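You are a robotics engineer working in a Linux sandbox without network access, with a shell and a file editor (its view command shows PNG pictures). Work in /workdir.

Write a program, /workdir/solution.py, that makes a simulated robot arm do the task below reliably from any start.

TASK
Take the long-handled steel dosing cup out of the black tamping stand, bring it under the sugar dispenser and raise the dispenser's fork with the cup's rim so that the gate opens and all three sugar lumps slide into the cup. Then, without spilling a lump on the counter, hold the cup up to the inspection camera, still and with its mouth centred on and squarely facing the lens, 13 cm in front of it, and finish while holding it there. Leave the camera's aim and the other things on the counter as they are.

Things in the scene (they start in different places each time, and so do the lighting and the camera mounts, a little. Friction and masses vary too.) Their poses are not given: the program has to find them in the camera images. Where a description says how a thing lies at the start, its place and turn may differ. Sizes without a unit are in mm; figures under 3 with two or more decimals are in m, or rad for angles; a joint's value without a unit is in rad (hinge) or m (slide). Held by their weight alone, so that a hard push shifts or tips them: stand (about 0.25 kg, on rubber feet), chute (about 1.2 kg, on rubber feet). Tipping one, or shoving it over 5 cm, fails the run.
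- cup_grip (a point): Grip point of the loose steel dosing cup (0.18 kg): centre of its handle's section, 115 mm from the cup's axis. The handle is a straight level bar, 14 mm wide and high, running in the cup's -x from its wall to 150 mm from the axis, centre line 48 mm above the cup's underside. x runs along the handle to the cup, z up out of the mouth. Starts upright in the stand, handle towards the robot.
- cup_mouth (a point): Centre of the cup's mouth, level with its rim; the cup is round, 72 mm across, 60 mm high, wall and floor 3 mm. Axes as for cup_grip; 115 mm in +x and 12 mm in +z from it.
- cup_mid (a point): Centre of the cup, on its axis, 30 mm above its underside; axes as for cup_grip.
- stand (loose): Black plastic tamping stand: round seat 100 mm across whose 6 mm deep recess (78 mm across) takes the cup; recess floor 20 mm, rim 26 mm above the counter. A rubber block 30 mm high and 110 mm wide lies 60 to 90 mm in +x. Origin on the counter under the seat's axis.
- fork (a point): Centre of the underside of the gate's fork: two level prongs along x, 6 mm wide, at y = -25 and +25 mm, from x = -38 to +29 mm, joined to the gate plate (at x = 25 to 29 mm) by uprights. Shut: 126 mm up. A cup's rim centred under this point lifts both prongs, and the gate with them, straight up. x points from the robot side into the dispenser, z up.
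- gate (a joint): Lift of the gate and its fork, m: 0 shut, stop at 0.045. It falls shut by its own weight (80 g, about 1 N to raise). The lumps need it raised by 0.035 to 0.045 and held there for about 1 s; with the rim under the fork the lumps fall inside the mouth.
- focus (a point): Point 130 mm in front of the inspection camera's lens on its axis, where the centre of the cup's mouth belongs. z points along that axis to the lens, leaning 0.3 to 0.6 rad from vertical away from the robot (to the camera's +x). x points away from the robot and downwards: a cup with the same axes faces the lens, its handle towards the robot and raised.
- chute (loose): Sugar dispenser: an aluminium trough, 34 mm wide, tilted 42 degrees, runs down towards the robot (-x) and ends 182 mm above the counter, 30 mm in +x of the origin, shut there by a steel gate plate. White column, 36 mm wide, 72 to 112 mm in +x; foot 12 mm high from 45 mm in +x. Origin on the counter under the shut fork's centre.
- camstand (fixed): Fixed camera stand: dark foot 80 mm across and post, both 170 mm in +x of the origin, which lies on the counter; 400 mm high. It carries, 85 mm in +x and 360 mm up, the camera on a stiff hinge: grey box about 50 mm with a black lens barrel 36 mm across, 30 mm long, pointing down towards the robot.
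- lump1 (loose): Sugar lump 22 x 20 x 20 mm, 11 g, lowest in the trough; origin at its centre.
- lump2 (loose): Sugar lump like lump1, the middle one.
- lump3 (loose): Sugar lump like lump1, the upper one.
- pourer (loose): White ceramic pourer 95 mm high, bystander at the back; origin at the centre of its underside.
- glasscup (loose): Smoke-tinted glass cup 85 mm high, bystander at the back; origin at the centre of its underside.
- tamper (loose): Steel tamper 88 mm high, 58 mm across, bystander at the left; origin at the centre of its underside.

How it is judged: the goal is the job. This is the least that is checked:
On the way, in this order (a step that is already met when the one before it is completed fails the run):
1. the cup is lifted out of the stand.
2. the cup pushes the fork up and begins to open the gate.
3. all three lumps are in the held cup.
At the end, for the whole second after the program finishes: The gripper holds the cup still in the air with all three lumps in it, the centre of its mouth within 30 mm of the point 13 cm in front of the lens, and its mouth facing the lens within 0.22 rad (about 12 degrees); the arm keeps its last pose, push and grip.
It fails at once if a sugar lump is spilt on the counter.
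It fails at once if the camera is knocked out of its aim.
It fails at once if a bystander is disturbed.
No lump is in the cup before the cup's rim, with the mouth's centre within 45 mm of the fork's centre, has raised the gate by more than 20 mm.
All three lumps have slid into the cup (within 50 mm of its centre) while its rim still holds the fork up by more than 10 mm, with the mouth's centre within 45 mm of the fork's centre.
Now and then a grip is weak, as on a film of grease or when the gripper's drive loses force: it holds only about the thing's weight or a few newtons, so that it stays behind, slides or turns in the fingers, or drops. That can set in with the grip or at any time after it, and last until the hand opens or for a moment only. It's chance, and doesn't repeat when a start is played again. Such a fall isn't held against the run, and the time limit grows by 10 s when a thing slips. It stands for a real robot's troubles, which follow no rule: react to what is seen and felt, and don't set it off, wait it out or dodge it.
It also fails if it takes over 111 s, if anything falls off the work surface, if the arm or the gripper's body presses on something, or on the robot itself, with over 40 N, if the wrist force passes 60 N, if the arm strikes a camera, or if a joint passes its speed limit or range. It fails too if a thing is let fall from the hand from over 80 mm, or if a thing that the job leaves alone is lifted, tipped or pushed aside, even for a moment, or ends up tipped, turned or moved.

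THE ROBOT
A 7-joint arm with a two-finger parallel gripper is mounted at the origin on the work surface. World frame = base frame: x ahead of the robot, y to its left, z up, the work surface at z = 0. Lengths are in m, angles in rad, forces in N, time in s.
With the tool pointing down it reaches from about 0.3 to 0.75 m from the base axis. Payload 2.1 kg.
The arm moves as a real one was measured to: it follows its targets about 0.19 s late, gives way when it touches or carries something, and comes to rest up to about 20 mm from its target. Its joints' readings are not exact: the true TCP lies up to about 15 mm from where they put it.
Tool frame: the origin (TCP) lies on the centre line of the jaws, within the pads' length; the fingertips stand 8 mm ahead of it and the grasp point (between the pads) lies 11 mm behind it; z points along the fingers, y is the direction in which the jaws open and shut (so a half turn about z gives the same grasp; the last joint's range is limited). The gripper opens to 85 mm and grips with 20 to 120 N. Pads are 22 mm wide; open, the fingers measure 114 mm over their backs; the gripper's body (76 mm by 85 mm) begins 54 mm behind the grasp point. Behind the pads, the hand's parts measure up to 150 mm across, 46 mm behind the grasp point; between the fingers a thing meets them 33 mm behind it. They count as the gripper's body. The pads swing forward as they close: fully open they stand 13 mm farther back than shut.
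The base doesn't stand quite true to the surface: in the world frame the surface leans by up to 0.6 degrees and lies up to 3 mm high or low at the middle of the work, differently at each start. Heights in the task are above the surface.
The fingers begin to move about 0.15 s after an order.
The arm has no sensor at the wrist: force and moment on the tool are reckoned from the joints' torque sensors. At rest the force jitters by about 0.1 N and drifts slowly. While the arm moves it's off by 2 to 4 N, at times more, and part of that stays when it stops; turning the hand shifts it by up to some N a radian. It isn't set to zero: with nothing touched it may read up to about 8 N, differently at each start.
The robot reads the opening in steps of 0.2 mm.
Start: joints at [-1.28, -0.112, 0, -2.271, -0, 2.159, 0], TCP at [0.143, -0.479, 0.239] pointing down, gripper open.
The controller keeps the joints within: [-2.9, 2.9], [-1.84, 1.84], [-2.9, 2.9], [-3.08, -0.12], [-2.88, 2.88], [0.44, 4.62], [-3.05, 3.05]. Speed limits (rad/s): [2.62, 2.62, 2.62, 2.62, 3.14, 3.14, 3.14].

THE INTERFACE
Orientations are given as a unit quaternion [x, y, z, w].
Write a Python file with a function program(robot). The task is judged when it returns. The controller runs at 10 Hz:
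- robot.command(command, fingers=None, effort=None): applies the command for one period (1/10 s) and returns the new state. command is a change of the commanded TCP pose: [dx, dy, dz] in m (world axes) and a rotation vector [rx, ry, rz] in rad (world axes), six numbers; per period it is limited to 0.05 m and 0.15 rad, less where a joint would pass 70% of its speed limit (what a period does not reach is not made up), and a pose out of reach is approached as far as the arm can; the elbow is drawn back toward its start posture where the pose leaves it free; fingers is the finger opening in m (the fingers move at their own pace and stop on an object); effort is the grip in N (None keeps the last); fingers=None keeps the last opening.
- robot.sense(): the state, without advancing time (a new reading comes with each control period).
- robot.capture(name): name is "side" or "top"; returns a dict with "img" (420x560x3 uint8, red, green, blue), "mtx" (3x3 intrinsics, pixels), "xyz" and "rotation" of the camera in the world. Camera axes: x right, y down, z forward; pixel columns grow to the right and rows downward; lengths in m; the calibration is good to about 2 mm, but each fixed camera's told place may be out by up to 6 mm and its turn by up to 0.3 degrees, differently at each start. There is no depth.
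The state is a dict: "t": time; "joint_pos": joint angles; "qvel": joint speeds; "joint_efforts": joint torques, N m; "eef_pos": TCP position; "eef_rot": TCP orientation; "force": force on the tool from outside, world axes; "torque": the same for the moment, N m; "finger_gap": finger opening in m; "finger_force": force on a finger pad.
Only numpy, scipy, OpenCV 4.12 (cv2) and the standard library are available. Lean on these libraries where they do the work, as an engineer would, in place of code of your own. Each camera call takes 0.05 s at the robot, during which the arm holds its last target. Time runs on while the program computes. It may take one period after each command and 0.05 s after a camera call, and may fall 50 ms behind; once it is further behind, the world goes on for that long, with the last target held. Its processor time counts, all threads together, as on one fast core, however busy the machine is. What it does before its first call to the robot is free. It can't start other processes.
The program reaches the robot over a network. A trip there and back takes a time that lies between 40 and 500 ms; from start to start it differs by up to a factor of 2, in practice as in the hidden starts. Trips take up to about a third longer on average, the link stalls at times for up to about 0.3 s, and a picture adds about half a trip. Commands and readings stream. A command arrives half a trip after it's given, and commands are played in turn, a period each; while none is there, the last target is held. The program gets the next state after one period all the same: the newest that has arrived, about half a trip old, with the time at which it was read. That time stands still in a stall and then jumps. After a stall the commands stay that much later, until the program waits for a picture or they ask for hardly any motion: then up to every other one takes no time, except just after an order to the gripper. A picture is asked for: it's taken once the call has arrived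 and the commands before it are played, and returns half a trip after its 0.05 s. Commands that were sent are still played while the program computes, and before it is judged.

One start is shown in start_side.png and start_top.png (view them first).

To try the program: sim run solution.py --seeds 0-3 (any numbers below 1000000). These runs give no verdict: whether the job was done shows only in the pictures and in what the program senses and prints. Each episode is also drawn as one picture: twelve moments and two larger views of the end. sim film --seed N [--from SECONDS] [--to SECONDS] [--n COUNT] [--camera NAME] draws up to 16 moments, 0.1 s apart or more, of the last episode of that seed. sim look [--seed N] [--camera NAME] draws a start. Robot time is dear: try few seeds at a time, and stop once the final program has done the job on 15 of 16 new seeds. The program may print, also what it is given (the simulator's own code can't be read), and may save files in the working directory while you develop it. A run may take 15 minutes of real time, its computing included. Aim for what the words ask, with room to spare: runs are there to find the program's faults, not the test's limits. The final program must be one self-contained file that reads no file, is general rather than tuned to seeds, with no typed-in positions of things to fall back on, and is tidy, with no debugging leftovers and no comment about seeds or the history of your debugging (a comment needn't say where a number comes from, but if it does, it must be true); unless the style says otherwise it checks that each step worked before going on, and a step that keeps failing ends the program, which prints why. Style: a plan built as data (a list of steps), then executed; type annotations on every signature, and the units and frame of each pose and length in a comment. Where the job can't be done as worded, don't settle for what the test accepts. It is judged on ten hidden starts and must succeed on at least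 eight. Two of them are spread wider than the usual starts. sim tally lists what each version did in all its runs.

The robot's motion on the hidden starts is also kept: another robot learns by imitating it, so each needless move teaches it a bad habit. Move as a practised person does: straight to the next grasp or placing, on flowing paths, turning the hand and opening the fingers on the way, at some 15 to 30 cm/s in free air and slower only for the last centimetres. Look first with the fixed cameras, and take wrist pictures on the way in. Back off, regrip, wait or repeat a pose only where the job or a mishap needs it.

View /workdir/start_side.png

View /workdir/start_top.png

```bash
cd /workdir; ls -la; sim --help; sim run --help; sim look --help; sim film --help; nproc; python3 -V; python3 -c "import scipy,numpy;print(scipy.__version__,numpy.__version__)"; pip list 2>/dev/null
```

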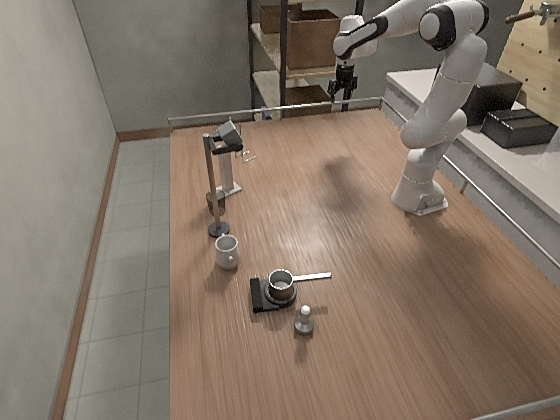

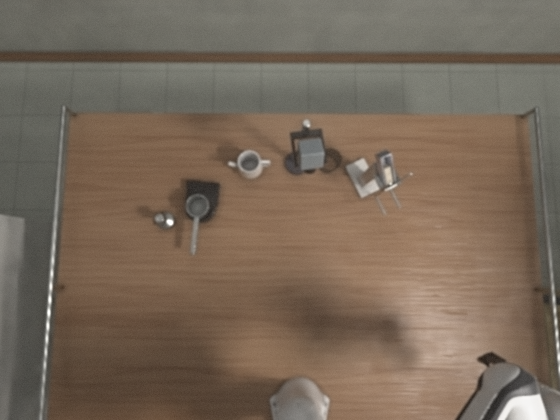

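```text
total 628
drwxr-xr-x  3 agent agent   4096 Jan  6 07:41 .
drwxr-xr-x 23 root  root    4096 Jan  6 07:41 ..
drwxr-xr-x  2 agent agent   4096 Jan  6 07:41 pics
-rw-r--r--  1 agent agent 337729 Jan  1  1970 start_side.png
-rw-r--r--  1 agent agent 288171 Jan  1  1970 start_top.png
usage: sim [-h] {run,look,film,tally} ...

positional arguments:
  {run,look,film,tally}

options:
  -h, --help            show this help message and exit
usage: sim run [-h] [--seeds SEEDS] [--film] program

positional arguments:
  program

options:
  -h, --help     show this help message and exit
  --seeds SEEDS
  --film
usage: sim look [-h] [--seed SEED] [--camera CAMERA]

options:
  -h, --help       show this help message and exit
  --seed SEED
  --camera CAMERA
usage: sim film [-h] [--seed SEED] [--from START] [--to STOP] [--n N]
                [--camera CAMERA]

options:
  -h, --help       show this help message and exit
  --seed SEED
  --from START
  --to STOP
  --n N
  --camera CAMERA
4
Python 3.13.15
1.16.1 2.3.5
```

```bash
cd /workdir; ls -la pics; sim look --seed 1; sim look --seed 2 --camera top; sim tally; ls -la pics; python3 -c "
import cv2
for n,b in (('side',(180,100,360,350)),('top',(140,100,430,270))):
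    im=cv2.imread(f'start_{n}.png');print(im.shape)
    cv2.imwrite(f'/tmp/z_{n}.png',cv2.resize(im[b[1]:b[3],b[0]:b[2]],None,fx=5,fy=5,interpolation=cv2.INTER_CUBIC))
"
```

View /tmp/z_side.png

View /tmp/z_top.png

```text
total 8
drwxr-xr-x 2 agent agent 4096 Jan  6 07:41 .
drwxr-xr-x 3 agent agent 4096 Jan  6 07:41 ..
picture: /workdir/pics/look_1.png
picture: /workdir/pics/look_2.png
no runs yet
total 628
drwxr-xr-x 2 agent agent   4096 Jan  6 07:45 .
drwxr-xr-x 3 agent agent   4096 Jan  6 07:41 ..
-rw-r--r-- 1 agent agent 340028 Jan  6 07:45 look_1.png
-rw-r--r-- 1 agent agent 288818 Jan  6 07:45 look_2.png
(420, 560, 3)
(420, 560, 3)
```

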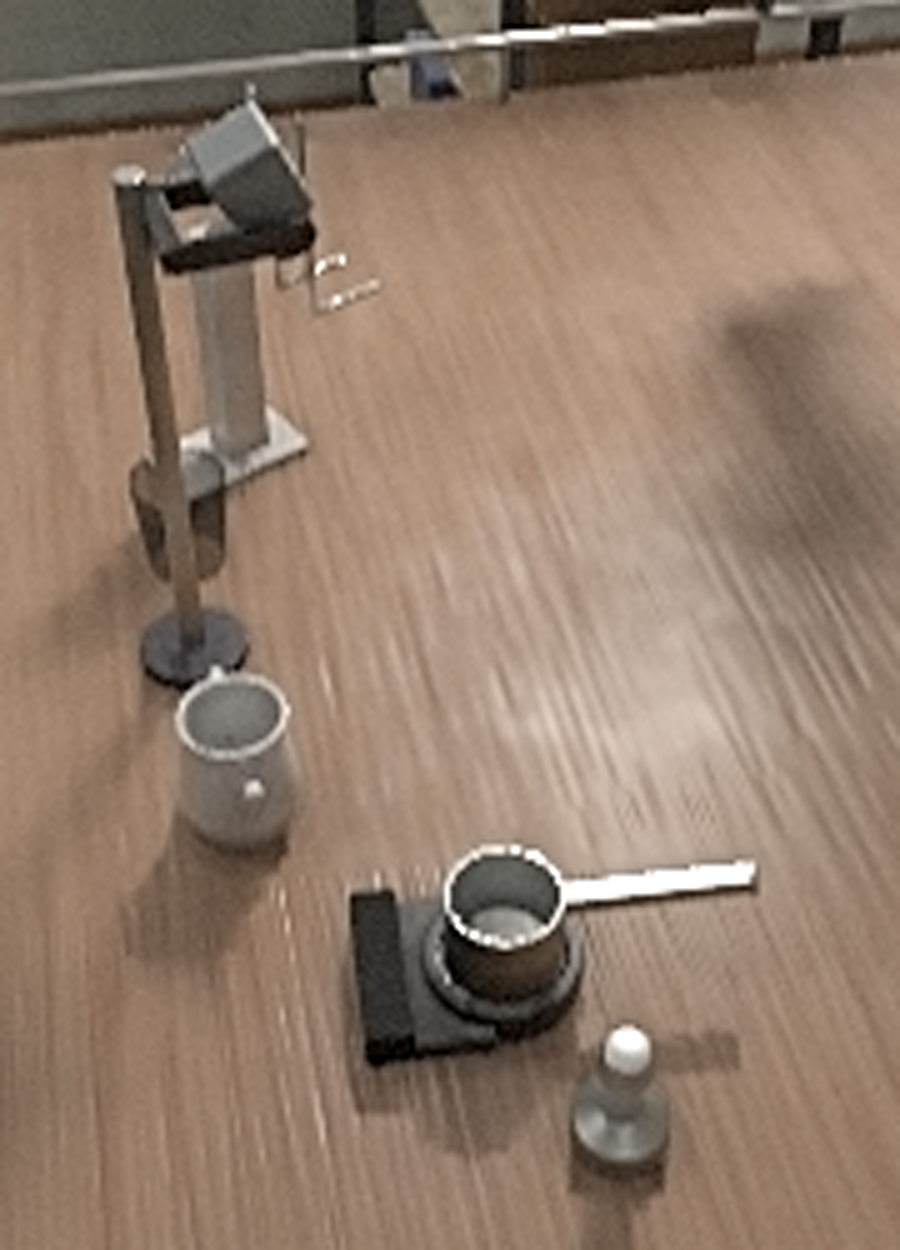

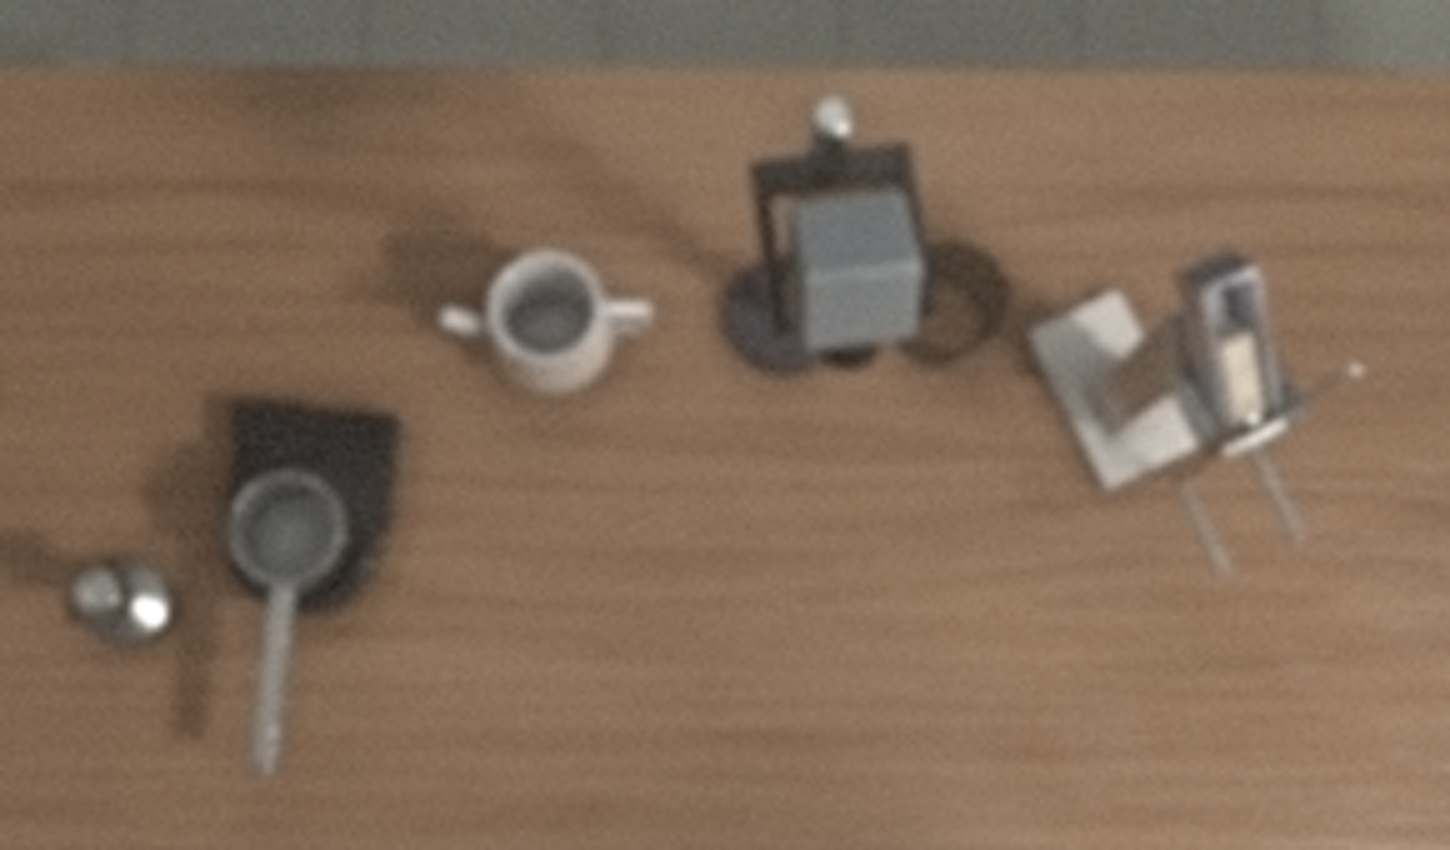

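```bash
cd /workdir; mkdir -p dev data; cat > dev/probe.py <<'E'
import numpy as np, pickle, time, os
def program(robot):
    s=robot.sense(); print({k:np.round(v,3) for k,v in s.items()})
    out={'side':[], 'top':[]}
    for i in range(2):
        for n in out:
            out[n].append(robot.capture(n)); print(n, robot.sense()['t'])
    for n in out:
        c=out[n][0]; print(n,{k:np.round(v,4).tolist() for k,v in c.items() if k!='img'})
    tag=int(time.time()*1000)%10**9
    print('TAG',tag)
    pickle.dump(out,open(f'/workdir/data/cap_{tag}.pkl','wb'))
E
time sim run dev/probe.py --seeds 0-3; ls data pics
```

```text
seed 0: ran (3.34 s)
  peaks (forces smoothed over 0.04 s; joint_speed as a share of its limit): {'wrist_N': 0.04, 'joint_speed': 0.0}
  printed:
    {'t': np.float64(0.0), 'joint_pos': array([-1.28 , -0.104,  0.   , -2.27 ,  0.   ,  2.159,  0.   ]), 'qvel': array([-0.002, -0.001, -0.002,  0.   ,  0.001,  0.004,  0.001]), 'joint_efforts': array([ -1.81 , -30.785,  -1.876,  26.801,   0.377,   3.716,   0.141]), 'eef_pos': array([ 0.143, -0.479,  0.236]), 'eef_rot': array([ 0.802, -0.597, -0.002, -0.002]), 'force': array([ 2.403,  3.213, -5.292]), 'torque': array([ 0.517, -0.147,  0.143]), 'finger_force': np.float64(0.0), 'finger_gap': np.float64(0.085)}
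    side 0.3583
    top 0.8667
    side 1.3833
    top 1.8917
    side {'mtx': [[350.9616, 0.0, 270.5251], [0.0, 350.9616, 205.9769], [0.0, 0.0, 1.0]], 'xyz': [0.7737, 0.9234, 0.9001], 'rotation': [0.0749, 0.9056, -0.415, -0.0442]}
    top {'mtx': [[383.4666, 0.0, 271.9278], [0.0, 383.4666, 208.938], [0.0, 0.0, 1.0]], 'xyz': [0.4535, 0.0683, 1.2885], 'rotation': [-0.7028, 0.7081, -0.0475, 0.0497]}
    TAG 221519446
seed 1: ran (3.73 s)
  peaks (forces smoothed over 0.04 s; joint_speed as a share of its limit): {'wrist_N': 0.09, 'joint_speed': 0.0}
  printed:
    {'t': np.float64(0.0), 'joint_pos': array([-1.28 , -0.104,  0.   , -2.27 ,  0.   ,  2.159, -0.   ]), 'qvel': array([-0.002,  0.   ,  0.003,  0.002,  0.002,  0.002,  0.001]), 'joint_efforts': array([ 7.4700e-01, -2.8886e+01,  6.9600e-01,  2.2959e+01,  7.1900e-01,
            2.2370e+00, -1.0000e-03]), 'eef_pos': array([ 0.143, -0.479,  0.236]), 'eef_rot': array([ 0.802, -0.597, -0.002, -0.002]), 'force': array([ 0.09 , -4.066, -1.392]), 'torque': array([ 0.007, -0.015,  0.012]), 'finger_force': np.float64(0.0), 'finger_gap': np.float64(0.085)}
    side 0.425
    top 1.025
    side 1.6333
    top 2.2417
    side {'mtx': [[350.9616, 0.0, 270.5251], [0.0, 350.9616, 205.9769], [0.0, 0.0, 1.0]], 'xyz': [0.7803, 0.9436, 0.9062], 'rotation': [0.095, 0.9036, -0.416, -0.0388]}
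    top {'mtx': [[383.4666, 0.0, 271.9278], [0.0, 383.4666, 208.938], [0.0, 0.0, 1.0]], 'xyz': [0.4458, 0.0865, 1.3087], 'rotation': [-0.6982, 0.7126, -0.0484, 0.0487]}
    TAG 221519037
seed 2: ran (2.75 s)
  peaks (forces smoothed over 0.04 s; joint_speed as a share of its limit): {'wrist_N': 0.04, 'joint_speed': 0.0}
  printed:
    {'t': np.float64(0.0), 'joint_pos': array([-1.28 , -0.104,  0.   , -2.27 , -0.   ,  2.159,  0.   ]), 'qvel': array([ 0.002,  0.001,  0.001, -0.002,  0.001,  0.   , -0.   ]), 'joint_efforts': array([ 3.6000e-02, -3.0265e+01, -2.2000e-02,  2.5353e+01,  3.9100e-01,
            2.8850e+00,  3.3000e-02]), 'eef_pos': array([ 0.143, -0.479,  0.236]), 'eef_rot': array([ 0.802, -0.597, -0.002, -0.002]), 'force': array([-0.192, -0.725, -4.809]), 'torque': array([ 0.104, -0.364,  0.048]), 'finger_force': np.float64(0.0), 'finger_gap': np.float64(0.085)}
    side 0.2583
    top 0.625
    side 0.9917
    top 1.35
    side {'mtx': [[350.9616, 0.0, 270.5251], [0.0, 350.9616, 205.9769], [0.0, 0.0, 1.0]], 'xyz': [0.7682, 0.9397, 0.9361], 'rotation': [0.073, 0.9091, -0.4087, -0.0347]}
    top {'mtx': [[383.4666, 0.0, 271.9278], [0.0, 383.4666, 208.938], [0.0, 0.0, 1.0]], 'xyz': [0.4439, 0.0931, 1.3136], 'rotation': [0.71, -0.7005, 0.0573, -0.0438]}
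    TAG 221518177
seed 3: ran (3.25 s)
  peaks (forces smoothed over 0.04 s; joint_speed as a share of its limit): {'wrist_N': 0.06, 'joint_speed': 0.0}
  printed:
    {'t': np.float64(0.0), 'joint_pos': array([-1.28 , -0.104, -0.   , -2.27 ,  0.   ,  2.159,  0.   ]), 'qvel': array([ 0.   ,  0.001, -0.   , -0.001, -0.   , -0.001, -0.   ]), 'joint_efforts': array([ -1.316, -27.179,  -1.431,  22.597,   0.529,   2.369,   0.069]), 'eef_pos': array([ 0.143, -0.479,  0.236]), 'eef_rot': array([ 0.802, -0.597, -0.002, -0.002]), 'force': array([1.821, 0.659, 1.471]), 'torque': array([-0.019, -0.129,  0.066]), 'finger_force': np.float64(0.0), 'finger_gap': np.float64(0.085)}
    side 0.3417
    top 0.8333
    side 1.3167
    top 1.8083
    side {'mtx': [[350.9616, 0.0, 270.5251], [0.0, 350.9616, 205.9769], [0.0, 0.0, 1.0]], 'xyz': [0.7443, 0.9497, 0.895], 'rotation': [0.078, 0.8994, -0.4286, -0.0353]}
    top {'mtx': [[383.4666, 0.0, 271.9278], [0.0, 383.4666, 208.938], [0.0, 0.0, 1.0]], 'xyz': [0.4473, 0.0825, 1.3093], 'rotation': [0.7138, -0.6977, 0.039, -0.0472]}
    TAG 221519454
4 run
data:
cap_221518177.pkl
cap_221519037.pkl
cap_221519446.pkl
cap_221519454.pkl

pics:
look_1.png
look_2.png

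real	0m6.359s
user	0m0.028s
sys	0m0.010s
```

```bash
cd /workdir; mv data/cap_221519446.pkl data/s0.pkl; mv data/cap_221519037.pkl data/s1.pkl; mv data/cap_221518177.pkl data/s2.pkl; mv data/cap_221519454.pkl data/s3.pkl
cat > dev/probe.py <<'E'
import numpy as np, pickle, uuid
def program(robot):
    out={n:[robot.capture(n)] for n in ('side','top')}
    tag=uuid.uuid4().hex[:8]
    print('TAG',tag)
    pickle.dump(out,open(f'/workdir/data/cap_{tag}.pkl','wb'))
E
cat > dev/ren.py <<'E'
import sys,re,os,glob
seed=None
for l in sys.stdin:
    m=re.match(r'seed (\d+)',l)
    if m: seed=m.group(1)
    m=re.search(r'TAG (\w+)',l)
    if m:
        for f in glob.glob(f'/workdir/data/*_{m.group(1)}.pkl'):
            pre=os.path.basename(f).split('_')[0]
            os.rename(f,f'/workdir/data/{"s" if pre=="cap" else pre}{seed}.pkl')
    else: print(l,end='')
E
sim run dev/probe.py --seeds 4-23 | python3 dev/ren.py | grep -v -e peaks -e printed; ls data
cat > dev/mont.py <<'E'
import pickle,cv2,numpy as np,sys
for n,b,f in (('top',(110,70,470,290),1.3),('side',(140,70,400,370),1.25)):
  for k in range(2):
    ims=[]
    for s in range(k*12,k*12+12):
        im=pickle.load(open(f'data/s{s}.pkl','rb'))[n][0]['img'][b[1]:b[3],b[0]:b[2],::-1]
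        im=cv2.resize(im,None,fx=f,fy=f,interpolation=cv2.INTER_CUBIC)
        cv2.putText(im,str(s),(5,20),0,.7,(0,255,255),2); ims.append(im)
    c=3 if n=='top' else 4
    cv2.imwrite(f'/tmp/m_{n}{k}.png',np.vstack([np.hstack(ims[i:i+c]) for i in range(0,12,c)]))
E
python3 dev/mont.py
```

View /tmp/m_top0.png

View /tmp/m_side0.png

View /tmp/m_top1.png

View /tmp/m_side1.png

```text
seed 4: ran (2.48 s)
seed 5: ran (2.28 s)
seed 6: ran (2.35 s)
seed 7: ran (2.04 s)
seed 8: ran (2.23 s)
seed 9: ran (2.2 s)
seed 10: ran (2.58 s)
seed 11: ran (2.16 s)
seed 12: ran (2.53 s)
seed 13: ran (2.33 s)
seed 14: ran (2.33 s)
seed 15: ran (2.24 s)
seed 16: ran (2.48 s)
seed 17: ran (2.01 s)
seed 18: ran (2.44 s)
seed 19: ran (2.13 s)
seed 20: ran (2.14 s)
seed 21: ran (2.16 s)
seed 22: ran (2.28 s)
seed 23: ran (2.44 s)
20 run
s0.pkl
s1.pkl
s10.pkl
s11.pkl
s12.pkl
s13.pkl
s14.pkl
s15.pkl
s16.pkl
s17.pkl
s18.pkl
s19.pkl
s2.pkl
s20.pkl
s21.pkl
s22.pkl
s23.pkl
s3.pkl
s4.pkl
s5.pkl
s6.pkl
s7.pkl
s8.pkl
s9.pkl
```

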